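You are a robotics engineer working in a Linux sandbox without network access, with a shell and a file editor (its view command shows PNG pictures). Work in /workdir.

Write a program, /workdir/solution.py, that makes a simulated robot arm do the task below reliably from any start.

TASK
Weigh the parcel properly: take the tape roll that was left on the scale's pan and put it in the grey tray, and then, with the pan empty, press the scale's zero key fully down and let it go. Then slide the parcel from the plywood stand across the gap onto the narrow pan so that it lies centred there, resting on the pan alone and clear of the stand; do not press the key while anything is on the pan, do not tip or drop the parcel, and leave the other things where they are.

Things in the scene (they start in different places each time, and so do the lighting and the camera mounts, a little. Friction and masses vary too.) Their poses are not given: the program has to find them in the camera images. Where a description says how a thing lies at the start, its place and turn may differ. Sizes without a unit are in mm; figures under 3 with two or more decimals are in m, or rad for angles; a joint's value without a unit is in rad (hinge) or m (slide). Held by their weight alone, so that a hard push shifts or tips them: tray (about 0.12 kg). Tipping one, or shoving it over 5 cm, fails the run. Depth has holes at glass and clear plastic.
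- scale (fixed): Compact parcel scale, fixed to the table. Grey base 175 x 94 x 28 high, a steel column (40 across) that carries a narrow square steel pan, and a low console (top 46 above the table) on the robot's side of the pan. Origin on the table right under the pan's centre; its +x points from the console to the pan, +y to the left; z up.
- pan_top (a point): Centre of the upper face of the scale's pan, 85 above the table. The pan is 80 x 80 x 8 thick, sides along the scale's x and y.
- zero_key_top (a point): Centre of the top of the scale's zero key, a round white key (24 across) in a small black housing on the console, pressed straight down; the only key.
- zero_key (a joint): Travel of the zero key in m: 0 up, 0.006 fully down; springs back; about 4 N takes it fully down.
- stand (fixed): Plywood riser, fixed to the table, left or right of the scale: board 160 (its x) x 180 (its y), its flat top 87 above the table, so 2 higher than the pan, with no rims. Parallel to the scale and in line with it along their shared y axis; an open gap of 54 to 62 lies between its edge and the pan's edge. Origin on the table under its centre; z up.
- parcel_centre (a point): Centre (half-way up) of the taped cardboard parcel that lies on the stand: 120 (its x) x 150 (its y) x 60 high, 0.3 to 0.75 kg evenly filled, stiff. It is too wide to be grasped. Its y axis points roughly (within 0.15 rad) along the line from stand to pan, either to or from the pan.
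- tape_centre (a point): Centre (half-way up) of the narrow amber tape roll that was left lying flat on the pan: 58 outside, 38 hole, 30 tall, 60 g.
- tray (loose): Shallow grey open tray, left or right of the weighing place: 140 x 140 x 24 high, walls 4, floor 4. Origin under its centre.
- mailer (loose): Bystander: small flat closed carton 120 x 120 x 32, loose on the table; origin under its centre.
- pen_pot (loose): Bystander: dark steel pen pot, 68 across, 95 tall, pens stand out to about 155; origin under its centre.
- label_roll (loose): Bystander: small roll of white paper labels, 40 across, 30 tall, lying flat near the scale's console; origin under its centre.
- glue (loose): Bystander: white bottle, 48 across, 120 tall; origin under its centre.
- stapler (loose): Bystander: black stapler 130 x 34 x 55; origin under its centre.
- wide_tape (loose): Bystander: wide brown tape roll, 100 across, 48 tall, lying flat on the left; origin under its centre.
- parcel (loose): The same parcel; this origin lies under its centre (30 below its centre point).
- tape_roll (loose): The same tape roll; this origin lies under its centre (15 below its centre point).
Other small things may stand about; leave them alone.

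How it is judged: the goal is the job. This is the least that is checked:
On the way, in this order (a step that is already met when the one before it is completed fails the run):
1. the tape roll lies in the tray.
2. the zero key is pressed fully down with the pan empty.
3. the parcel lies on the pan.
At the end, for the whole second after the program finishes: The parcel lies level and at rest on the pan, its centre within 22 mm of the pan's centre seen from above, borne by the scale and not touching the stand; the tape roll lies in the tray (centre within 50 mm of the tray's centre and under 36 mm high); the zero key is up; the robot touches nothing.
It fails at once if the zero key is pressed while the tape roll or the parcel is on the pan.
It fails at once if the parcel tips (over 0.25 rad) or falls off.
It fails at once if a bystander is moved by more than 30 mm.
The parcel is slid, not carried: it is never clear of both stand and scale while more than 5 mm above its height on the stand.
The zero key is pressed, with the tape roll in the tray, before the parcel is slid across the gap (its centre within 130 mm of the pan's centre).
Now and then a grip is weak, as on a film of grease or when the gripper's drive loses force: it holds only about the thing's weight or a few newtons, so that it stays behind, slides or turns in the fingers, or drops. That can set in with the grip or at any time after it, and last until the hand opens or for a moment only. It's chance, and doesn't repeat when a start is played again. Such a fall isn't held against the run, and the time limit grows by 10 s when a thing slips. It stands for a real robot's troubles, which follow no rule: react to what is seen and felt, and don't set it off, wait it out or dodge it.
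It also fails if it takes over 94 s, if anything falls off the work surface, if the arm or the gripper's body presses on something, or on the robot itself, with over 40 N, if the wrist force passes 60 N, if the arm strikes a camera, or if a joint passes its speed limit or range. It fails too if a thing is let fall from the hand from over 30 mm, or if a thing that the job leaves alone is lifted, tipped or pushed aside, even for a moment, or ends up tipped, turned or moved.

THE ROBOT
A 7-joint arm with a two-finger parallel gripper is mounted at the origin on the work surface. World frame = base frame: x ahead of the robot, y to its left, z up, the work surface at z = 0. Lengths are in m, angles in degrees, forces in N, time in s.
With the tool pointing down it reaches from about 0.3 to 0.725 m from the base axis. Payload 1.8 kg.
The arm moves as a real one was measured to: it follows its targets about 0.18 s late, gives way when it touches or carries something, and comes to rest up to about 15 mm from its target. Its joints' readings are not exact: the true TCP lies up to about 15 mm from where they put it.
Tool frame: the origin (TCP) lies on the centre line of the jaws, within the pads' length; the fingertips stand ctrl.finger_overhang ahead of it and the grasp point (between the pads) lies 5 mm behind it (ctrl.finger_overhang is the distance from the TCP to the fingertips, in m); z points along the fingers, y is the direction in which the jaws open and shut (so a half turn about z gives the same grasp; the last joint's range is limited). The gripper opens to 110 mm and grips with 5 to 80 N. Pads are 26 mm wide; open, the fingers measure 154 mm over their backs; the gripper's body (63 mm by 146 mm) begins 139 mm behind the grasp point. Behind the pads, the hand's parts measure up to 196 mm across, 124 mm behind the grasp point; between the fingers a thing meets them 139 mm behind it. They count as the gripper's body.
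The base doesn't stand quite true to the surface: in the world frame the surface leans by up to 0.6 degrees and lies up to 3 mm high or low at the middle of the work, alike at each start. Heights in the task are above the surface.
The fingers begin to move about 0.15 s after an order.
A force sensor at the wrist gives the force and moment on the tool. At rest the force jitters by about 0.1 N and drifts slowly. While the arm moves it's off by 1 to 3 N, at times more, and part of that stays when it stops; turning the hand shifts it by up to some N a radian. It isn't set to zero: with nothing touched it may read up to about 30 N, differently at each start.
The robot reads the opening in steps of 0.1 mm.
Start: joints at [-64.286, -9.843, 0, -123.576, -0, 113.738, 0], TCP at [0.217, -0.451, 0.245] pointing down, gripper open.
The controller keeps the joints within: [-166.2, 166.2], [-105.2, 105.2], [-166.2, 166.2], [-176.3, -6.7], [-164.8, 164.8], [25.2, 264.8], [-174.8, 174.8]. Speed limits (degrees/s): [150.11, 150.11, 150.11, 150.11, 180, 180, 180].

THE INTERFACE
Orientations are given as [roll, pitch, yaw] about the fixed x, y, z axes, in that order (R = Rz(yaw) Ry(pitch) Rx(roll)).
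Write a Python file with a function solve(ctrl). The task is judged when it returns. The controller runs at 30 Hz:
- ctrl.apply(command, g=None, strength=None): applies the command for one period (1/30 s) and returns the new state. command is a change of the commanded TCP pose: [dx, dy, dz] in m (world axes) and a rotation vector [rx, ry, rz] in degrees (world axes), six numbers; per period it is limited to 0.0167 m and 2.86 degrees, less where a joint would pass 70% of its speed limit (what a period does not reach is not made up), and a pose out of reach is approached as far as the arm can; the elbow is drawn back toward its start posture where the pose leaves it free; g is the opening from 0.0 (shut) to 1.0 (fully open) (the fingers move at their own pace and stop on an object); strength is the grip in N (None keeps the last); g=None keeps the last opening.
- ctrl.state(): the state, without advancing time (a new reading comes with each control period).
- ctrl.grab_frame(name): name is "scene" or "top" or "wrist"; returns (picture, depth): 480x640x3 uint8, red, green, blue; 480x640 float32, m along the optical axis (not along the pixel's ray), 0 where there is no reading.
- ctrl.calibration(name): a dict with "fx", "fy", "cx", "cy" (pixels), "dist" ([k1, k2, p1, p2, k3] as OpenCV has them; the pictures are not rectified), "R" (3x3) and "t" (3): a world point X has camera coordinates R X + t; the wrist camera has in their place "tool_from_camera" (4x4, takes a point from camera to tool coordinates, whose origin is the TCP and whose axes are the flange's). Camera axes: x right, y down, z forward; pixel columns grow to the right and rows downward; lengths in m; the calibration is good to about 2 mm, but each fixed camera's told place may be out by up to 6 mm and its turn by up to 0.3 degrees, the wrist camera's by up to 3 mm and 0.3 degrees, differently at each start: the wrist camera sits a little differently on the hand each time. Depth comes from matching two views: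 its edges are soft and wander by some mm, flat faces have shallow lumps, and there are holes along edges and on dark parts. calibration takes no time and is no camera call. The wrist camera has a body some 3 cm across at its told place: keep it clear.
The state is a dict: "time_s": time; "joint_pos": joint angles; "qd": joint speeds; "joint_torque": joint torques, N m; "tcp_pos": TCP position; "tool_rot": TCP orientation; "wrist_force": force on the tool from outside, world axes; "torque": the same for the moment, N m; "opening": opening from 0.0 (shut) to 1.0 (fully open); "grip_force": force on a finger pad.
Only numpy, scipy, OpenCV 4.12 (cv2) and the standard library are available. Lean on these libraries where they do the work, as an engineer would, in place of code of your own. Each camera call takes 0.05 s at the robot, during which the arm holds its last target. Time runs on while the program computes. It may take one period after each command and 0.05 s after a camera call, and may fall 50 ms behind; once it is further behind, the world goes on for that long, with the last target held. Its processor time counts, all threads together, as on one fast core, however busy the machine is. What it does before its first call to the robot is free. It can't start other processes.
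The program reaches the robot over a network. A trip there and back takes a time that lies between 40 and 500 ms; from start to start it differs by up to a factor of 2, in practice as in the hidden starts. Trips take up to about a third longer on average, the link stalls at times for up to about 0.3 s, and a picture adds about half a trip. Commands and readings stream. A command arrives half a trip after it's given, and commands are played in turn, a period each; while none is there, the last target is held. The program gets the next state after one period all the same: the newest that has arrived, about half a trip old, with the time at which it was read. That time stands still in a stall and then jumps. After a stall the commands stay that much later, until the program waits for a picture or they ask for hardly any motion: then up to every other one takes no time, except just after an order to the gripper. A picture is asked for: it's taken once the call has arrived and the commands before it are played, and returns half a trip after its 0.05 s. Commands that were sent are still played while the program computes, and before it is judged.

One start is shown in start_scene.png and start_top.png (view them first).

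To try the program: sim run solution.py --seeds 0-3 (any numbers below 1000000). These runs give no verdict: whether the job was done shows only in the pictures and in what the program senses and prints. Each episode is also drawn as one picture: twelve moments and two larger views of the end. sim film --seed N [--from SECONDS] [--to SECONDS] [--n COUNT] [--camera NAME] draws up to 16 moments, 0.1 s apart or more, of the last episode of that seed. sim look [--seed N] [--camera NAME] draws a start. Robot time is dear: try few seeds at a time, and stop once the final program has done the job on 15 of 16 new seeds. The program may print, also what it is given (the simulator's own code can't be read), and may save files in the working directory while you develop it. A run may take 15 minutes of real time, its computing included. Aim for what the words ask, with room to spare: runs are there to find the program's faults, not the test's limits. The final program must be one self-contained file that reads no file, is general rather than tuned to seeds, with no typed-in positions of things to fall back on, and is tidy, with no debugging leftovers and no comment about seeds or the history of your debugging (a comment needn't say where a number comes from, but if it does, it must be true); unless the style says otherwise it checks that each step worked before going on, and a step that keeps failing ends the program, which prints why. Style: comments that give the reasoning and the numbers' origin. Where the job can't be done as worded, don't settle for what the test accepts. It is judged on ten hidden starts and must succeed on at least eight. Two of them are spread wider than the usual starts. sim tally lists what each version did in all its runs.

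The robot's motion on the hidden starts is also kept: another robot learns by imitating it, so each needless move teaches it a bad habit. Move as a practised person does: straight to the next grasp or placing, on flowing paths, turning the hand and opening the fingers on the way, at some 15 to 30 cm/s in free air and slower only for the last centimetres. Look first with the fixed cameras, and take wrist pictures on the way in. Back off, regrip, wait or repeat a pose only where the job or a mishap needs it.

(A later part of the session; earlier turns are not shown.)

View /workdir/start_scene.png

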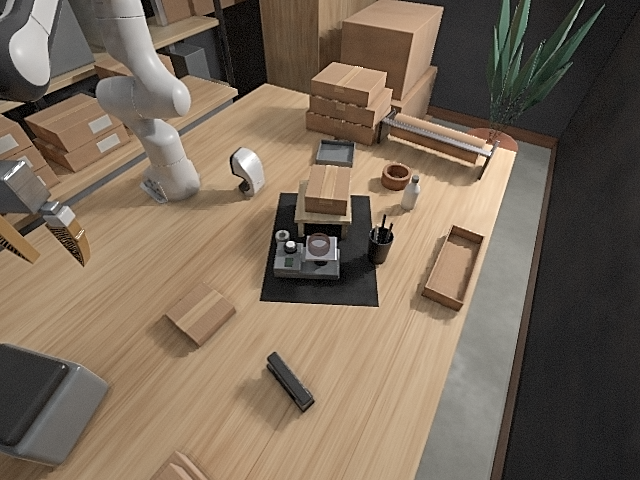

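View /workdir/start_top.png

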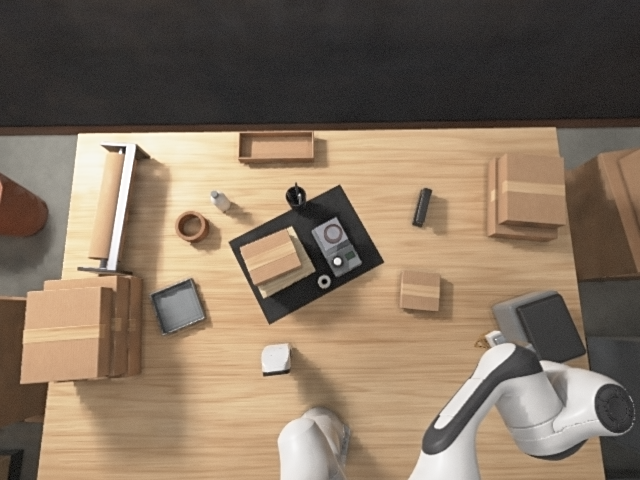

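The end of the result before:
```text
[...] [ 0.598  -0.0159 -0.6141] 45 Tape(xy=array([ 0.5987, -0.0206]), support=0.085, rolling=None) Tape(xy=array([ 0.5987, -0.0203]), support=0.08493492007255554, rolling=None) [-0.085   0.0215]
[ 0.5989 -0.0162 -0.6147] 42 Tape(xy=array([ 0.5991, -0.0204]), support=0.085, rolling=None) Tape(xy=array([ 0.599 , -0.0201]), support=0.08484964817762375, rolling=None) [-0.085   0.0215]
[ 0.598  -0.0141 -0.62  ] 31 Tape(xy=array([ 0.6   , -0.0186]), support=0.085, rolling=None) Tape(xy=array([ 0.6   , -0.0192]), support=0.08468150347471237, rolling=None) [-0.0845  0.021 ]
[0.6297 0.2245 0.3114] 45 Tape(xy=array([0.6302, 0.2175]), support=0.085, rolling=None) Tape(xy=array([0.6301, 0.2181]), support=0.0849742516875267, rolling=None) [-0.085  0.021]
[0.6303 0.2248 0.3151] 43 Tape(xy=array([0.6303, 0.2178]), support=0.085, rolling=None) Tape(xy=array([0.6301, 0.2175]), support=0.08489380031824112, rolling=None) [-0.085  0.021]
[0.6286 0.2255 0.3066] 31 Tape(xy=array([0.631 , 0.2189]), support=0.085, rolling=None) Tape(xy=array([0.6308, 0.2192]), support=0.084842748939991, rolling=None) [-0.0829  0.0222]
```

```bash
cd /workdir; cat > rec_tail.py <<'E'

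import pickle as _pk
_solve=solve
class _Rec:
    def __init__(s,c): s.c=c; s.log=[]; s.pics=[]; s.finger_overhang=c.finger_overhang; s.cum=np.zeros(3)
    def state(s): return s.c.state()
    def calibration(s,n): return s.c.calibration(n)
    def apply(s,cmd,g=None,f=None):
        if 'HOOK' in globals(): cmd,g,f=HOOK(s,cmd,g,f)
        st=s.c.apply(cmd,g,f); r=_R[0]; s.log.append((r.hand.copy(),r.trim.copy(),g,st)); return st
    def grab_frame(s,n):
        a=s.c.state(); f=s.c.grab_frame(n); s.pics.append((n,f,a,s.c.state())); return f
_R=[]
_init=Robot.__init__
def _i(s,c): _R.append(s); _init(s,c)
Robot.__init__=_i
def solve(ctrl):
    r=_Rec(ctrl)
    try: _solve(r)
    finally:
        name='data/r%05d.pkl'%(int(r.pics[0][1][0].sum())%100000)
        _pk.dump(dict(log=r.log,pics=r.pics,cal={n:ctrl.calibration(n) for n in('top','scene','wrist')}),open(name,'wb')); print(name,'trip',_R[0].trip)
E
cat > show.py <<'E'
import pickle,sys,numpy as np
np.set_printoptions(precision=1,suppress=True,linewidth=220,floatmode='fixed')
d=pickle.load(open(sys.argv[1],'rb')); a,b,k=map(float,sys.argv[2:5])
print([(p[0],round(p[2]['time_s'],2),round(p[3]['time_s'],2)) for p in d['pics']])
f0=d['log'][0][3]['wrist_force']
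for q,tr,g,s in [l for l in d['log'] if a<=l[3]['time_s']<=b][::int(k)]:
    print('%.2f'%s['time_s'],q[:3]*1e3,'e',(s['tcp_pos']-q[:3])*1e3,'tr',tr*1e3,'F',s['wrist_force']-f0,'gap %.1f %.1f'%(s['opening']*110,s['grip_force']))
E
cat solution.py rec_tail.py > dev.py; sim run dev.py --seeds 0-1
```

```text
seed 0: ran (23.83 s, 0.19 s of it while the program computed)
  peaks (forces smoothed over 0.04 s; joint_speed as a share of its limit): {'wrist_N': 12.31, 'joint_speed': 0.24}
  printed:
    press 0.006501218212781212 [-0.00294046 -0.00029863]
    22.5 s: parcel off the pan's centre by [4.6 1.9] mm 38 0.005498394272664964
    Done: roll in the tray, scale zeroed, parcel on the pan.
    data/r84568.pkl trip 0.06666666666666668
seed 1: ran (26.69 s, 0.1 s of it while the program computed)
  peaks (forces smoothed over 0.04 s; joint_speed as a share of its limit): {'wrist_N': 13.65, 'joint_speed': 0.43}
  printed:
    press 0.006710268185392929 [ 0.0037489  -0.00025882]
    25.4 s: parcel off the pan's centre by [1.9 0.6] mm 41 0.0006651399923903178
    Done: roll in the tray, scale zeroed, parcel on the pan.
    data/r86812.pkl trip 0.0722
seed 0 drawn, picture: /workdir/pics/film_13_0.png
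seed 1 drawn, picture: /workdir/pics/film_13_1.png
2 run
```

View /workdir/pics/film_13_0.png

```bash
cd /workdir; python3 show.py data/r84568.pkl 2 30 3
```

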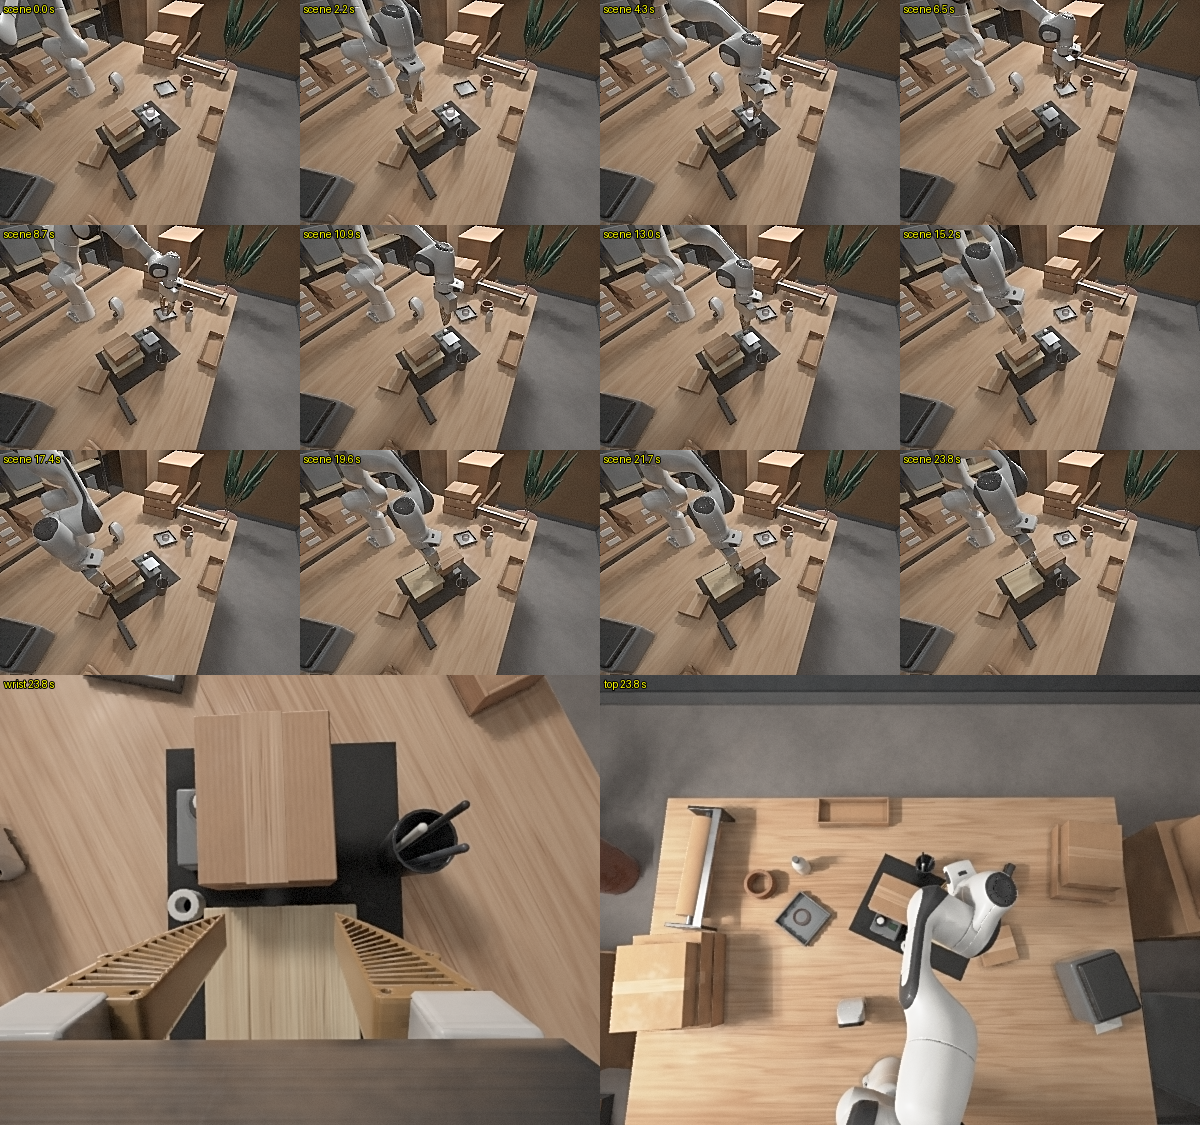

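```text
[('top', 0.07, 0.22), ('wrist', 3.08, 3.23), ('wrist', 7.07, 7.22), ('wrist', 8.79, 8.95), ('wrist', 11.08, 11.24), ('wrist', 15.88, 16.04), ('wrist', 22.34, 22.5)]
2.01 [ 473.2 -153.3  210.9] e [-43.8 -42.5   8.2] tr [-0.4  0.3 -0.2] F [-1.1 -1.5 -0.1] gap 83.9 0.0
2.11 [ 490.6 -133.0  208.5] e [-46.6 -41.7   6.6] tr [-0.4  0.3 -0.2] F [-2.0 -0.6  0.1] gap 83.9 0.0
2.21 [ 508.1 -112.8  206.1] e [-48.0 -40.9   5.9] tr [-0.3  0.2 -0.2] F [-4.1 -1.5 -0.1] gap 83.9 0.0
2.31 [525.5 -92.5 203.6] e [-48.4 -40.0   6.1] tr [-0.2  0.2 -0.2] F [-2.3 -0.0  1.5] gap 83.9 0.0
2.41 [542.7 -72.5 199.9] e [-48.3 -38.3   7.7] tr [-0.1  0.1 -0.2] F [-1.0 -1.5 -0.5] gap 83.9 0.0
2.51 [559.5 -53.0 193.5] e [-47.9 -36.1  11.9] tr [-0.1  0.1 -0.2] F [-3.1 -2.7 -1.3] gap 83.9 0.0
2.61 [574.2 -35.9 185.7] e [-46.0 -33.1  16.7] tr [ 0.0  0.0 -0.2] F [-2.3 -2.3 -0.4] gap 83.9 0.0
2.71 [583.5 -25.1 180.3] e [-39.1 -24.9  16.9] tr [ 0.1 -0.1 -0.2] F [-1.9 -0.6 -1.0] gap 83.9 0.0
2.81 [586.5 -21.6 178.5] e [-27.8 -11.5  11.5] tr [ 0.2 -0.2 -0.3] F [-0.8 -1.3 -0.6] gap 83.9 0.0
2.91 [586.7 -21.4 178.4] e [-17.4   0.7   4.1] tr [ 0.4 -0.4 -0.3] F [-0.4 -1.5 -0.9] gap 83.9 0.0
3.01 [586.7 -21.4 178.4] e [-11.4   6.9  -1.3] tr [ 1.1 -0.9 -0.2] F [-2.2 -2.2 -0.8] gap 83.9 0.0
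3.27 [586.7 -21.4 178.4] e [-4.7  3.9 -1.8] tr [ 3.0 -2.6  0.3] F [-1.4 -2.4  0.3] gap 83.9 0.0
3.37 [586.7 -21.6 177.9] e [-3.1  2.2  0.3] tr [ 3.5 -2.9  0.4] F [-1.8 -2.9 -0.1] gap 83.9 0.0
3.47 [586.3 -23.3 174.5] e [-2.0  3.0  4.4] tr [ 3.8 -2.9  0.1] F [-2.0 -2.2 -0.1] gap 83.9 0.0
3.57 [585.6 -27.0 166.6] e [-1.2  6.3 12.1] tr [ 4.4 -3.1  0.1] F [-1.9 -2.2  0.1] gap 83.9 0.0
3.67 [584.8 -30.6 156.1] e [-1.0  8.9 20.6] tr [ 4.9 -3.2  0.1] F [-2.2 -1.8  0.0] gap 83.9 0.0
3.77 [584.5 -32.3 145.8] e [-0.2  7.9 26.3] tr [ 5.4 -3.4  0.2] F [-1.9 -2.2  0.7] gap 83.9 0.0
3.87 [584.4 -32.5 135.9] e [ 1.7  4.5 28.4] tr [ 5.6 -3.6  0.2] F [-1.2 -2.1  0.1] gap 83.9 0.0
3.97 [584.4 -32.5 127.0] e [ 3.7  1.6 26.9] tr [ 5.2 -3.7  0.1] F [-1.9 -2.6 -0.3] gap 83.9 0.0
4.07 [584.4 -32.5 120.2] e [ 4.8  0.3 22.3] tr [ 4.6 -3.6 -0.0] F [-1.6 -2.9  0.8] gap 83.9 0.0
4.17 [584.4 -32.5 115.3] e [ 5.0  0.4 16.5] tr [ 3.9 -3.6 -0.1] F [-1.7 -3.3 -0.5] gap 83.9 0.0
4.27 [584.4 -32.5 112.1] e [ 4.7  1.1 11.3] tr [ 3.2 -3.7 -0.1] F [-1.3 -2.9 -0.4] gap 83.9 0.0
4.37 [584.4 -32.5 110.8] e [4.1 1.7 7.0] tr [ 2.3 -4.0 -0.0] F [-2.3 -2.0 -1.2] gap 83.9 0.0
4.47 [584.4 -32.5 110.6] e [3.5 1.7 4.1] tr [ 1.4 -4.5  0.0] F [-1.7 -1.8 -0.9] gap 83.9 0.0
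4.57 [584.4 -32.5 110.6] e [3.0 1.1 2.7] tr [ 1.0 -4.7  0.1] F [-1.6 -2.1 -0.4] gap 83.9 0.0
4.67 [584.4 -32.5 110.6] e [2.8 0.3 2.1] tr [ 1.0 -4.7  0.1] F [-1.9 -2.5 -0.4] gap 83.9 0.0
4.77 [584.4 -32.5 110.6] e [ 2.8 -0.4  2.0] tr [ 1.0 -4.7  0.1] F [-2.0 -2.5 -0.1] gap 77.2 0.0
4.87 [584.4 -32.5 110.6] e [ 3.0 -0.9  1.8] tr [ 1.0 -4.7  0.1] F [-1.9 -2.5  1.0] gap 55.3 25.0
4.97 [584.4 -32.5 111.2] e [ 3.1 -1.0  1.2] tr [ 0.3 -4.5 -0.3] F [-2.1 -2.0  2.2] gap 55.3 25.1
5.07 [584.4 -32.5 115.3] e [ 3.1 -1.0 -2.9] tr [-0.4 -4.3 -0.7] F [-2.0 -2.1  1.9] gap 55.3 25.1
5.17 [584.4 -32.2 124.8] e [  3.2  -1.3 -12.2] tr [-1.1 -4.0 -0.7] F [-2.1 -2.3  0.2] gap 55.3 25.0
5.27 [583.7 -27.2 135.4] e [  4.1  -6.4 -22.1] tr [-1.8 -3.8 -0.7] F [-1.6 -2.8 -1.4] gap 55.3 25.0
5.37 [581.5 -12.2 141.3] e [  7.1 -21.5 -24.4] tr [-2.3 -3.9 -0.7] F [-1.7 -2.8 -1.4] gap 55.3 25.0
5.47 [578.2  11.7 142.6] e [ 10.1 -42.1 -18.4] tr [-2.7 -4.2 -0.2] F [-2.2 -3.8 -1.0] gap 55.3 25.0
5.57 [574.6  37.5 142.2] e [ 12.9 -57.7  -9.5] tr [-2.9 -4.3  0.2] F [-2.4 -4.8  0.4] gap 55.3 25.0
5.67 [571.2  61.3 140.8] e [ 15.2 -62.2  -1.7] tr [-3.0 -4.3  0.4] F [-0.3 -3.7  1.0] gap 55.3 25.0
5.77 [568.0  84.2 138.1] e [ 15.9 -58.3   3.5] tr [-3.1 -4.4  0.4] F [-0.3 -3.8  0.4] gap 55.3 25.0
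5.87 [564.7 108.1 134.6] e [ 14.5 -53.9   6.1] tr [-3.1 -4.4  0.4] F [-1.2 -3.6 -0.3] gap 55.3 25.0
5.97 [561.1 133.3 130.7] e [ 11.8 -53.0   7.2] tr [-3.2 -4.4  0.5] F [ 0.3 -2.0  0.9] gap 55.3 25.0
6.07 [557.5 158.9 126.9] e [  8.5 -54.6   8.4] tr [-3.2 -4.4  0.5] F [-1.7 -1.5 -0.3] gap 55.3 25.0
6.17 [553.9 184.4 123.0] e [  5.9 -56.2  10.3] tr [-3.2 -4.4  0.5] F [-2.5 -3.3  0.1] gap 55.3 25.0
6.27 [550.3 209.9 119.1] e [  4.0 -56.9  12.1] tr [-3.2 -4.4  0.4] F [-3.2 -3.4 -0.4] gap 55.3 25.0
6.37 [546.8 235.4 115.2] e [  1.5 -57.0  12.5] tr [-3.1 -4.4  0.4] F [-2.1 -3.2 -0.7] gap 55.3 25.0
6.47 [543.2 261.0 111.4] e [ -2.2 -57.2  11.5] tr [-3.1 -4.4  0.3] F [-2.8 -3.2 -0.8] gap 55.3 25.0
6.57 [539.7 285.4 107.6] e [ -5.7 -57.0  10.1] tr [-3.0 -4.3  0.3] F [-3.4 -3.8 -1.2] gap 55.3 25.0
6.67 [537.2 303.2 104.9] e [ -8.6 -50.8   8.6] tr [-2.8 -4.3  0.3] F [-0.2 -2.6 -1.0] gap 55.3 25.0
6.77 [536.2 310.9 103.8] e [-11.6 -35.2   6.2] tr [-2.6 -4.3  0.3] F [-2.0 -2.1 -1.3] gap 55.3 25.0
6.87 [536.0 311.9 103.6] e [-14.2 -17.1   3.4] tr [-2.3 -4.2  0.3] F [-1.8 -0.8  0.5] gap 55.3 25.0
6.97 [536.0 311.9 103.6] e [-15.4  -5.2   1.0] tr [-1.6 -4.1  0.2] F [-2.2 -0.9 -0.8] gap 55.3 25.0
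7.07 [536.0 311.9 103.6] e [-14.5  -1.3  -0.2] tr [ 1.0 -4.0  0.2] F [-2.3 -1.5 -0.8] gap 55.3 25.0
7.33 [536.0 311.9 103.4] e [-5.7 -5.7  0.5] tr [ 2.6 -3.8  0.6] F [-1.0 -2.4 -0.8] gap 55.3 25.0
7.42 [536.2 311.5 100.9] e [-4.2 -5.9  3.3] tr [ 3.4 -2.3  0.4] F [-1.9 -2.4 -0.8] gap 55.3 25.0
7.53 [536.6 310.2  93.2] e [-3.8 -4.3 10.8] tr [ 4.2 -0.7  0.2] F [-1.4 -2.2 -0.6] gap 55.3 25.0
7.62 [537.2 308.3  81.1] e [-4.6 -1.8 21.1] tr [4.9 0.6 0.0] F [-1.8 -2.0 -0.6] gap 55.3 25.0
7.72 [537.7 306.8  68.8] e [-5.6 -0.3 28.3] tr [ 5.5  1.5 -0.1] F [-2.4 -1.6 -0.5] gap 55.3 25.0
7.83 [538.0 306.1  58.2] e [-4.7  0.5 29.6] tr [ 6.2  2.1 -0.1] F [-1.6 -1.6 -0.4] gap 55.3 25.0
7.92 [538.0 306.0  49.1] e [-3.1  0.5 26.4] tr [ 6.6  2.3 -0.1] F [-1.9 -0.9  0.5] gap 55.3 25.0
8.03 [538.0 306.0  41.6] e [-1.8  0.4 20.9] tr [ 6.8  2.4 -0.1] F [-1.7 -2.1 -1.8] gap 55.3 25.0
8.12 [538.0 306.0  35.8] e [-1.1  0.5 15.3] tr [ 6.9  2.3 -0.1] F [-2.3 -2.2 -0.7] gap 55.3 25.0
8.22 [538.0 306.0  31.2] e [-0.6  0.7 11.0] tr [ 7.1  2.3 -0.1] F [-2.1 -1.9 -0.6] gap 55.3 25.0
8.32 [538.0 306.0  28.4] e [-0.3  1.0  7.7] tr [ 7.2  2.1 -0.1] F [-1.7 -3.2 -0.5] gap 55.3 25.0
8.43 [538.0 306.0  27.5] e [0.2 1.1 4.5] tr [ 7.2  1.9 -0.1] F [-1.9 -2.4 -0.6] gap 55.3 25.0
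8.53 [538.0 306.0  27.4] e [0.6 0.8 2.1] tr [ 7.1  1.6 -0.1] F [-1.9 -1.9 -0.7] gap 55.3 25.0
8.62 [538.0 306.0  27.4] e [1.3 0.7 1.7] tr [ 7.1  1.6 -0.1] F [-1.8 -2.6  0.9] gap 55.3 25.1
8.72 [538.0 306.0  27.4] e [1.7 0.7 1.7] tr [ 7.1  1.6 -0.1] F [-1.8 -2.1  0.8] gap 55.9 12.7
8.98 [538.0 306.0  27.4] e [ 2.4 -0.6  1.4] tr [ 7.1  1.6 -0.1] F [-1.9 -2.4  0.2] gap 75.9 0.0
9.08 [538.0 306.0  28.0] e [ 2.5 -0.8  0.7] tr [ 6.6  1.8 -0.4] F [-2.1 -2.4 -0.1] gap 75.9 0.0
9.18 [538.0 306.0  32.1] e [ 2.6 -0.9 -3.4] tr [ 6.0  1.9 -0.7] F [-1.9 -2.4 -0.0] gap 75.9 0.0
9.28 [538.0 306.0  41.8] e [  2.6  -0.9 -13.1] tr [ 5.4  2.1 -0.7] F [-1.8 -2.4  0.1] gap 75.9 0.0
9.38 [538.0 306.0  54.9] e [  3.0  -0.4 -25.6] tr [ 4.9  2.3 -0.7] F [-1.9 -2.5 -0.7] gap 75.9 0.0
9.48 [537.9 304.9  68.3] e [  5.0   2.0 -34.6] tr [ 4.4  2.4 -0.7] F [-2.0 -2.4 -0.8] gap 75.9 0.0
9.58 [537.2 297.0  79.7] e [  7.5  10.5 -36.4] tr [ 3.8  2.4 -0.7] F [-1.3 -2.0 -1.0] gap 75.9 0.0
9.68 [535.6 278.7  87.8] e [ 10.2  27.5 -31.0] tr [ 3.0  2.7 -0.6] F [-1.1 -1.8  0.1] gap 75.9 0.0
9.78 [533.3 253.7  93.9] e [ 14.0  47.3 -22.6] tr [ 2.5  2.8 -0.3] F [-2.0 -0.8  0.2] gap 75.9 0.0
9.88 [531.0 227.6  99.6] e [ 18.6  61.5 -15.9] tr [ 2.3  2.9 -0.1] F [-2.3 -0.7  0.5] gap 75.9 0.0
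9.98 [528.6 201.4 105.3] e [ 22.1  66.7 -13.4] tr [ 2.0  2.9 -0.1] F [-3.4  0.5 -0.5] gap 75.9 0.0
10.08 [526.3 175.3 111.1] e [ 24.4  65.2 -13.5] tr [ 1.8  2.9 -0.1] F [-1.1 -0.8 -0.0] gap 59.1 0.0
10.18 [523.9 149.1 116.8] e [ 25.5  61.3 -14.5] tr [ 1.7  2.9 -0.1] F [-2.0 -0.6 -0.4] gap 20.5 0.0
10.28 [521.6 123.0 122.5] e [ 25.6  58.2 -15.1] tr [ 1.6  2.9 -0.1] F [-2.6 -3.1 -0.5] gap 2.5 0.0
10.38 [519.3  96.8 128.3] e [ 24.9  56.5 -15.2] tr [ 1.5  2.9 -0.1] F [-1.7 -2.2 -1.0] gap 0.4 0.0
10.48 [516.9  70.7 134.0] e [ 23.8  55.8 -15.0] tr [ 1.3  3.0 -0.0] F [-0.9 -2.4  0.2] gap 0.4 0.0
10.58 [514.6  44.9 139.7] e [ 22.6  55.0 -14.5] tr [ 1.2  3.0 -0.0] F [-2.0 -2.4  0.9] gap 0.4 0.0
10.68 [512.7  23.6 144.3] e [ 21.0  49.8 -13.1] tr [ 1.0  3.0 -0.0] F [-0.8 -2.6  1.9] gap 0.4 0.0
10.78 [511.7  12.4 146.8] e [18.5 35.3 -9.8] tr [ 0.9  3.0 -0.0] F [-3.4 -3.9  0.1] gap 0.4 0.0
10.88 [511.4   9.7 147.4] e [15.6 15.8 -5.2] tr [0.8 3.1 0.0] F [-1.7 -4.1  0.6] gap 0.4 0.0
10.98 [511.4   9.7 147.4] e [13.0  1.8 -1.7] tr [0.4 3.1 0.0] F [-1.6 -4.4  0.2] gap 0.4 0.0
11.08 [511.4   9.7 147.4] e [11.3 -2.7 -0.2] tr [-1.2  3.5  0.1] F [-1.9 -3.5 -0.3] gap 0.4 0.0
11.34 [511.5   9.8 147.3] e [ 7.5  0.2 -1.9] tr [-2.9  4.0  0.1] F [-2.1 -2.0 -0.5] gap 0.4 0.0
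11.44 [511.9  11.3 145.3] e [ 6.3 -0.7 -0.4] tr [-4.1  3.3  0.1] F [-1.7 -2.4 -0.7] gap 0.4 0.0
11.54 [513.4  16.0 139.2] e [ 4.0 -4.9  5.4] tr [-5.5  3.5  0.1] F [-1.6 -2.6 -0.5] gap 0.4 0.0
11.64 [515.5  23.0 129.6] e [  0.3 -10.8  13.7] tr [-6.7  3.7  0.1] F [-1.4 -3.1  1.1] gap 0.4 0.0
11.74 [517.2  28.8 119.2] e [ -4.0 -13.1  21.2] tr [-7.3  3.8  0.1] F [-1.1 -4.1  0.3] gap 0.4 0.0
11.84 [518.0  31.2 109.2] e [-6.5 -9.5 26.1] tr [-7.3  3.8  0.1] F [-2.2 -3.0  0.7] gap 0.4 0.0
11.94 [518.1  31.6 100.2] e [-7.4 -3.8 27.1] tr [-6.6  3.6  0.1] F [-0.9 -2.3  0.2] gap 0.4 0.0
12.04 [518.1  31.6  93.3] e [-7.5 -0.1 24.1] tr [-5.6  3.2  0.1] F [-2.1 -2.1 -0.5] gap 0.4 0.0
12.14 [518.1  31.6  88.0] e [-7.1  1.0 19.1] tr [-4.5  2.8  0.1] F [-1.2 -2.3 -0.8] gap 0.4 0.0
12.24 [518.1  31.6  83.4] e [-6.3  0.8 14.8] tr [-3.5  2.6  0.1] F [-1.7 -1.7 -0.6] gap 0.4 0.0
12.34 [518.1  31.6  79.6] e [-5.2  0.4 12.0] tr [-2.4  2.5  0.1] F [-1.7 -1.7 -0.1] gap 0.4 0.0
12.44 [518.1  31.6  76.7] e [-4.1 -0.1 10.1] tr [-1.5  2.6  0.1] F [-2.2 -1.9  0.0] gap 0.4 0.0
12.54 [518.1  31.6  74.3] e [-3.3 -0.4  9.0] tr [-0.8  2.7  0.1] F [-2.3 -1.6  1.3] gap 0.4 0.8
12.64 [518.1  31.6  71.8] e [-3.2 -0.3  9.5] tr [-0.2  2.8  0.1] F [-3.0 -2.1  2.2] gap 0.4 1.2
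12.74 [518.1  31.6  69.4] e [-3.2 -0.3 11.1] tr [0.6 2.9 0.1] F [-3.1 -2.5  2.8] gap 0.4 1.3
12.84 [518.1  31.6  66.9] e [-3.1 -0.3 12.6] tr [1.3 2.9 0.1] F [-3.5 -2.3  3.2] gap 0.4 1.5
12.94 [518.1  31.6  64.5] e [-3.1 -0.3 13.7] tr [2.0 3.0 0.1] F [-3.6 -2.7  3.8] gap 0.4 1.8
13.04 [518.1  31.6  62.1] e [-2.9 -0.3 15.4] tr [2.7 3.1 0.1] F [-5.4 -2.9  9.7] gap 0.4 4.4
13.14 [518.1  31.6  61.3] e [-2.9 -0.3 16.2] tr [3.0 3.1 0.1] F [-5.3 -2.8  9.4] gap 0.4 4.8
13.24 [518.1  31.6  61.3] e [-2.9 -0.3 16.2] tr [3.0 3.1 0.1] F [-5.5 -2.7  9.5] gap 0.4 4.7
13.34 [518.1  31.6  61.3] e [-2.9 -0.3 16.2] tr [3.0 3.1 0.1] F [-5.5 -2.8  9.5] gap 0.4 4.8
13.44 [518.1  31.6  61.9] e [-2.9 -0.3 15.5] tr [ 3.7  3.2 -3.7] F [-5.7 -2.7  9.6] gap 0.4 4.8
13.54 [518.1  31.6  66.3] e [-2.9 -0.3 11.1] tr [ 4.3  3.3 -7.5] F [-6.1 -2.7 10.3] gap 0.4 5.2
13.64 [518.1  31.6  76.6] e [-2.9 -0.3  0.7] tr [ 5.0  3.3 -7.5] F [-6.4 -3.0 11.2] gap 0.4 5.7
13.74 [518.1  31.6  90.7] e [ -2.8  -0.3 -13.4] tr [ 5.6  3.4 -7.5] F [-6.5 -3.0 10.8] gap 0.4 5.5
13.84 [518.1  31.6 105.5] e [ -2.3  -0.2 -27.3] tr [ 6.0  3.4 -7.5] F [-4.9 -2.9  3.3] gap 0.4 1.8
13.94 [518.1  31.3 120.2] e [ -0.4   0.3 -38.8] tr [ 6.2  3.5 -7.5] F [-4.4 -2.6  1.0] gap 0.4 1.1
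14.04 [517.5  27.8 135.1] e [  3.7   4.4 -45.7] tr [ 6.3  3.5 -7.5] F [-1.9 -1.6 -0.9] gap 0.4 0.0
14.14 [515.6  17.0 150.3] e [  9.1  15.3 -48.7] tr [ 6.0  3.8 -7.4] F [-1.4 -1.0 -1.0] gap 0.4 0.0
14.24 [512.7  -0.1 165.9] e [ 13.6  30.0 -49.2] tr [ 5.7  4.2 -7.2] F [-1.7 -1.5 -1.0] gap 0.4 0.0
14.34 [509.5 -19.2 181.3] e [ 16.4  41.3 -48.3] tr [ 5.5  4.5 -6.9] F [-1.3 -0.5 -0.1] gap 0.4 0.0
14.44 [506.0 -39.3 194.4] e [ 17.7  46.8 -44.8] tr [ 5.3  4.7 -6.8] F [-1.5 -0.3 -2.0] gap 0.4 0.0
14.54 [502.2 -61.9 202.0] e [ 18.2  49.5 -36.0] tr [ 5.2  4.8 -6.7] F [-1.3 -1.9 -0.0] gap 7.3 0.0
14.64 [498.0 -86.6 204.3] e [ 18.3  51.6 -23.8] tr [ 5.1  4.8 -6.7] F [-1.5 -2.3  0.4] gap 42.4 0.0
14.74 [ 493.7 -112.0  204.6] e [ 17.8  53.2 -14.0] tr [ 5.0  4.9 -6.6] F [-2.0 -2.5  0.8] gap 74.0 0.0
14.84 [ 489.4 -137.3  204.7] e [16.8 53.9 -9.4] tr [ 4.9  4.9 -6.5] F [-2.5 -1.2 -0.6] gap 79.3 0.0
14.94 [ 485.1 -162.6  204.7] e [15.3 54.2 -9.0] tr [ 4.9  5.0 -6.4] F [-2.7 -2.9 -0.6] gap 79.9 0.0
15.04 [ 480.8 -188.0  204.7] e [12.6 54.9 -9.1] tr [ 4.8  5.0 -6.3] F [-2.8 -2.5 -0.5] gap 80.0 0.0
15.14 [ 476.5 -213.3  204.6] e [ 9.8 56.2 -8.3] tr [ 4.8  5.0 -6.2] F [-3.3 -1.6 -0.3] gap 80.0 0.0
15.24 [ 472.1 -238.6  204.5] e [ 7.9 57.7 -7.1] tr [ 4.8  5.0 -6.1] F [-1.0 -1.2 -1.1] gap 80.0 0.0
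15.34 [ 467.9 -263.6  204.0] e [ 6.6 58.8 -5.7] tr [ 4.8  5.0 -6.0] F [-2.6 -2.5 -1.4] gap 80.0 0.0
15.44 [ 464.4 -284.3  202.5] e [ 5.0 55.5 -3.8] tr [ 4.9  5.0 -6.0] F [-0.8 -2.3  0.4] gap 80.0 0.0
15.54 [ 462.5 -295.2  200.4] e [ 2.2 42.7 -1.9] tr [ 4.9  5.0 -5.9] F [-2.3 -3.5 -0.3] gap 80.0 0.0
15.64 [ 462.1 -297.7  199.1] e [-1.3 24.4 -2.0] tr [ 5.0  4.9 -5.8] F [-0.6 -4.6 -0.3] gap 80.0 0.0
15.74 [ 462.1 -297.8  199.0] e [-3.5 10.2 -4.4] tr [ 5.2  4.9 -5.6] F [-0.7 -3.8  0.2] gap 80.0 0.0
15.84 [ 462.1 -297.8  199.0] e [-3.7  4.0 -7.2] tr [ 5.7  4.6 -4.8] F [-1.8 -3.1 -0.7] gap 80.0 0.0
16.11 [ 462.1 -297.8  198.9] e [ 1.2  5.9 -6.9] tr [ 6.3  3.5 -3.2] F [-1.4 -2.0 -0.1] gap 80.0 0.0
16.21 [ 462.0 -297.7  197.5] e [ 2.3  6.2 -4.2] tr [ 6.0  2.1 -1.7] F [-1.4 -2.4 -0.6] gap 80.0 0.0
16.31 [ 461.3 -297.2  191.5] e [3.0 5.3 2.7] tr [ 5.2  0.6 -1.1] F [-1.6 -2.5 -0.2] gap 80.0 0.0
16.41 [ 460.2 -296.4  180.2] e [ 3.5  3.3 14.0] tr [ 4.6 -0.6 -1.2] F [-1.9 -2.6  0.2] gap 80.0 0.0
16.51 [ 458.8 -295.4  166.5] e [ 3.4  1.0 25.6] tr [ 4.2 -1.5 -1.2] F [-1.3 -1.9  0.6] gap 80.0 0.0
16.61 [ 457.6 -294.4  153.0] e [ 3.1 -1.1 32.9] tr [ 4.1 -1.8 -1.2] F [-1.6 -2.5  0.6] gap 80.0 0.0
16.71 [ 457.0 -293.2  141.0] e [ 3.3 -3.4 33.7] tr [ 4.1 -2.0 -1.2] F [-2.0 -1.6  0.4] gap 80.0 0.0
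16.81 [ 457.2 -291.8  131.0] e [ 2.5 -4.9 29.3] tr [ 3.9 -1.8 -1.2] F [-1.2 -2.2  0.5] gap 80.0 0.0
16.91 [ 457.8 -289.8  123.3] e [ 1.2 -6.0 22.5] tr [ 3.8 -1.6 -1.2] F [-1.0 -2.7 -1.1] gap 80.0 0.0
17.01 [ 458.9 -286.5  119.2] e [-0.1 -7.7 14.2] tr [ 3.7 -1.5 -1.2] F [-1.4 -3.4 -0.6] gap 80.0 0.0
17.11 [ 460.4 -282.2  118.3] e [-1.2 -9.7  6.2] tr [ 3.4 -1.2 -1.2] F [-1.7 -2.2  0.2] gap 80.0 0.0
17.21 [ 462.1 -277.4  118.3] e [ -1.9 -11.3   1.2] tr [ 3.2 -0.9 -1.1] F [-1.7 -2.7 -1.4] gap 80.0 0.0
17.31 [ 464.4 -271.8  118.3] e [ -2.5 -13.1  -0.7] tr [ 2.8 -0.6 -0.9] F [-2.5 -2.4 -0.7] gap 80.0 0.0
17.41 [ 467.8 -264.8  118.3] e [ -3.3 -16.0  -1.6] tr [ 2.3 -0.4 -0.7] F [-1.9 -2.7 -0.9] gap 80.0 0.0
17.51 [ 471.8 -257.0  118.3] e [ -4.2 -18.9  -2.4] tr [ 1.6 -0.0 -0.4] F [-1.7 -2.5 -1.4] gap 80.0 0.0
17.61 [ 475.9 -249.0  118.3] e [ -4.8 -22.4  -2.9] tr [0.7 0.4 0.1] F [-3.2 -5.0  0.1] gap 80.0 2.0
17.71 [ 480.0 -241.1  118.3] e [ -6.4 -26.6  -2.6] tr [-0.3  0.9  0.7] F [-4.4 -5.9 -0.5] gap 80.0 1.8
17.81 [ 484.1 -233.1  118.3] e [ -8.0 -28.5  -2.7] tr [-1.5  1.5  1.2] F [-3.3 -6.2 -0.4] gap 80.0 1.7
17.91 [ 488.3 -225.2  118.3] e [ -9.0 -28.4  -2.7] tr [-2.5  2.0  1.7] F [-2.7 -4.7 -1.5] gap 80.0 1.6
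18.01 [ 492.4 -217.2  118.3] e [ -9.8 -27.4  -2.7] tr [-3.1  2.2  2.2] F [-3.2 -4.5 -1.9] gap 80.0 1.4
18.11 [ 496.5 -209.3  118.3] e [-10.8 -26.4  -2.7] tr [-3.4  2.4  2.7] F [-3.2 -4.9 -2.0] gap 80.0 1.4
18.21 [ 500.6 -201.3  118.3] e [-11.7 -25.6  -2.7] tr [-3.6  2.4  3.1] F [-3.6 -5.5 -2.5] gap 80.0 1.3
18.31 [ 504.7 -193.4  118.3] e [-12.4 -25.1  -2.5] tr [-3.6  2.4  3.6] F [-2.7 -5.1 -1.4] gap 80.0 1.4
18.41 [ 508.8 -185.4  118.3] e [-12.9 -25.0  -1.9] tr [-3.5  2.4  4.0] F [-3.5 -5.0 -0.5] gap 80.0 1.5
18.51 [ 512.9 -177.5  118.3] e [-13.1 -25.2  -0.7] tr [-3.5  2.4  4.1] F [-3.3 -4.8 -1.6] gap 80.0 1.3
18.61 [ 517.0 -169.5  118.3] e [-13.2 -24.7  -0.1] tr [-3.4  2.3  4.0] F [-3.0 -3.3 -2.2] gap 80.0 1.0
18.71 [ 521.2 -161.6  118.3] e [-13.1 -23.7  -0.4] tr [-3.3  2.3  3.9] F [-2.3 -3.8 -1.7] gap 80.0 1.0
18.81 [ 525.3 -153.6  118.3] e [-13.1 -22.9  -0.8] tr [-3.1  2.2  4.1] F [-2.0 -2.5 -1.5] gap 80.0 0.9
18.91 [ 529.4 -145.7  118.3] e [-13.2 -22.5  -0.9] tr [-2.9  2.1  4.3] F [-2.0 -4.1 -2.1] gap 80.0 0.9
19.01 [ 533.5 -137.8  118.3] e [-13.3 -22.4  -0.6] tr [-2.7  2.0  4.4] F [-2.9 -4.8 -2.5] gap 80.0 1.0
19.11 [ 537.1 -130.7  118.3] e [-13.0 -21.6  -0.2] tr [-2.4  1.9  4.5] F [-3.2 -4.4 -1.9] gap 80.0 1.0
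19.21 [ 539.9 -125.4  118.3] e [-12.0 -19.1   0.2] tr [-2.1  1.7  4.4] F [-3.1 -3.8 -1.2] gap 80.0 1.0
19.31 [ 541.8 -121.6  118.3] e [-10.5 -15.6   0.5] tr [-1.8  1.6  4.3] F [-3.4 -4.0 -2.0] gap 80.0 0.9
19.41 [ 543.6 -118.2  118.3] e [ -9.5 -12.9   0.8] tr [-1.3  1.4  4.1] F [-2.6 -3.8 -2.6] gap 80.0 0.9
19.51 [ 545.3 -114.9  118.3] e [ -9.2 -11.9   1.1] tr [-0.7  1.1  3.9] F [-2.3 -3.9 -1.7] gap 80.0 0.9
19.61 [ 546.8 -111.9  118.3] e [ -9.2 -11.9   1.3] tr [-0.1  0.8  3.5] F [-2.4 -3.3 -0.4] gap 80.0 0.9
19.71 [ 547.8 -110.0  118.3] e [ -9.1 -11.5   1.5] tr [0.5 0.5 3.2] F [-3.2 -4.5 -0.6] gap 80.0 1.2
19.81 [ 548.1 -109.4  118.3] e [-8.3 -9.8  1.6] tr [1.2 0.2 2.8] F [-2.8 -4.1 -1.4] gap 80.0 1.0
19.91 [ 548.2 -109.4  118.3] e [-7.3 -7.6  1.8] tr [ 1.9 -0.1  2.3] F [-2.7 -3.9 -1.6] gap 80.0 0.9
20.01 [ 548.2 -109.4  118.3] e [-6.6 -6.3  1.9] tr [ 2.6 -0.4  1.7] F [-2.6 -3.5 -1.9] gap 80.0 0.9
20.11 [ 548.2 -109.4  118.3] e [-6.4 -6.0  1.8] tr [3.8 0.5 1.2] F [-2.6 -3.7 -1.4] gap 80.0 0.9
20.21 [ 548.2 -109.4  118.3] e [-6.3 -6.0  1.6] tr [5.3 1.9 0.8] F [-3.0 -3.6 -0.8] gap 80.0 1.0
20.31 [ 548.2 -109.4  118.3] e [-6.2 -5.8  1.6] tr [6.8 3.3 0.4] F [-3.1 -3.8 -0.7] gap 80.0 1.1
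20.41 [ 548.2 -109.4  118.3] e [-5.7 -5.1  1.5] tr [8.2 4.7 0.0] F [-3.2 -4.1 -0.3] gap 80.0 1.2
20.51 [ 548.2 -109.4  118.3] e [-5.0 -4.0  1.4] tr [ 9.3  5.4 -0.3] F [-3.3 -4.5 -0.1] gap 80.0 1.2
20.61 [ 548.2 -109.4  118.3] e [-4.1 -2.6  1.4] tr [ 9.7  5.1 -0.6] F [-2.7 -4.2  0.1] gap 80.0 1.3
20.71 [ 548.2 -109.4  118.3] e [-3.4 -1.6  1.4] tr [10.1  4.9 -0.9] F [-2.9 -4.2  0.1] gap 80.0 1.3
20.81 [ 548.2 -109.4  118.3] e [-3.2 -1.3  1.3] tr [10.7  5.0 -1.2] F [-3.3 -4.2  0.8] gap 80.0 1.3
20.91 [ 548.2 -109.4  118.3] e [-3.2 -1.4  1.3] tr [11.5  5.3 -1.5] F [-3.3 -4.2  0.9] gap 80.0 1.3
21.01 [ 548.0 -109.7  118.3] e [-2.9 -1.0  1.2] tr [12.2  5.7 -1.8] F [-3.8 -4.2  1.3] gap 80.0 1.4
21.11 [ 546.6 -112.1  118.3] e [-1.3  1.5  1.2] tr [12.9  6.0 -2.0] F [-3.4 -4.2  1.5] gap 80.0 1.4
21.21 [ 543.3 -117.7  118.3] e [2.3 7.1 1.1] tr [13.3  5.8 -2.3] F [-3.7 -4.2  1.6] gap 80.0 1.3
21.31 [ 539.1 -125.0  118.9] e [ 6.5 14.3  0.2] tr [13.6  5.6 -2.6] F [-3.4 -3.4  1.2] gap 80.0 1.1
21.41 [ 535.6 -131.1  123.1] e [ 9.7 19.0 -4.3] tr [13.9  5.4 -2.8] F [-1.5 -1.1 -0.0] gap 80.0 0.0
21.51 [ 533.7 -134.5  133.0] e [ 10.9  19.1 -14.6] tr [13.9  5.0 -3.4] F [-1.9 -1.3 -1.1] gap 80.0 0.0
21.61 [ 532.8 -136.3  146.6] e [ 11.6  15.2 -27.3] tr [13.1  3.7 -4.3] F [-1.9 -1.4 -1.2] gap 80.0 0.0
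21.71 [ 532.1 -137.8  160.8] e [ 13.5  10.9 -37.8] tr [12.0  2.4 -4.7] F [-2.0 -2.6 -1.7] gap 80.0 0.0
21.81 [ 531.4 -139.3  174.9] e [ 14.8   8.5 -43.6] tr [10.7  1.7 -4.9] F [-1.1 -1.9 -1.6] gap 80.0 0.0
21.91 [ 530.7 -140.8  188.5] e [ 15.6   7.5 -44.2] tr [ 9.3  1.3 -5.0] F [-1.4 -2.4  0.5] gap 80.0 0.0
22.01 [ 530.2 -141.8  198.4] e [ 15.4   7.2 -38.5] tr [ 8.2  1.1 -5.0] F [-1.4 -1.3 -0.2] gap 80.0 0.0
22.11 [ 530.0 -142.3  202.6] e [ 14.3   6.7 -27.2] tr [ 7.5  0.9 -5.1] F [-1.3 -2.8  0.4] gap 80.0 0.0
22.21 [ 530.0 -142.3  203.2] e [ 12.8   6.2 -15.2] tr [ 6.6  0.6 -5.2] F [-1.7 -2.1 -0.2] gap 80.0 0.0
22.31 [ 530.0 -142.3  203.2] e [11.4  5.8 -8.0] tr [ 5.2 -0.1 -5.4] F [-1.5 -1.8  0.7] gap 80.0 0.0
```

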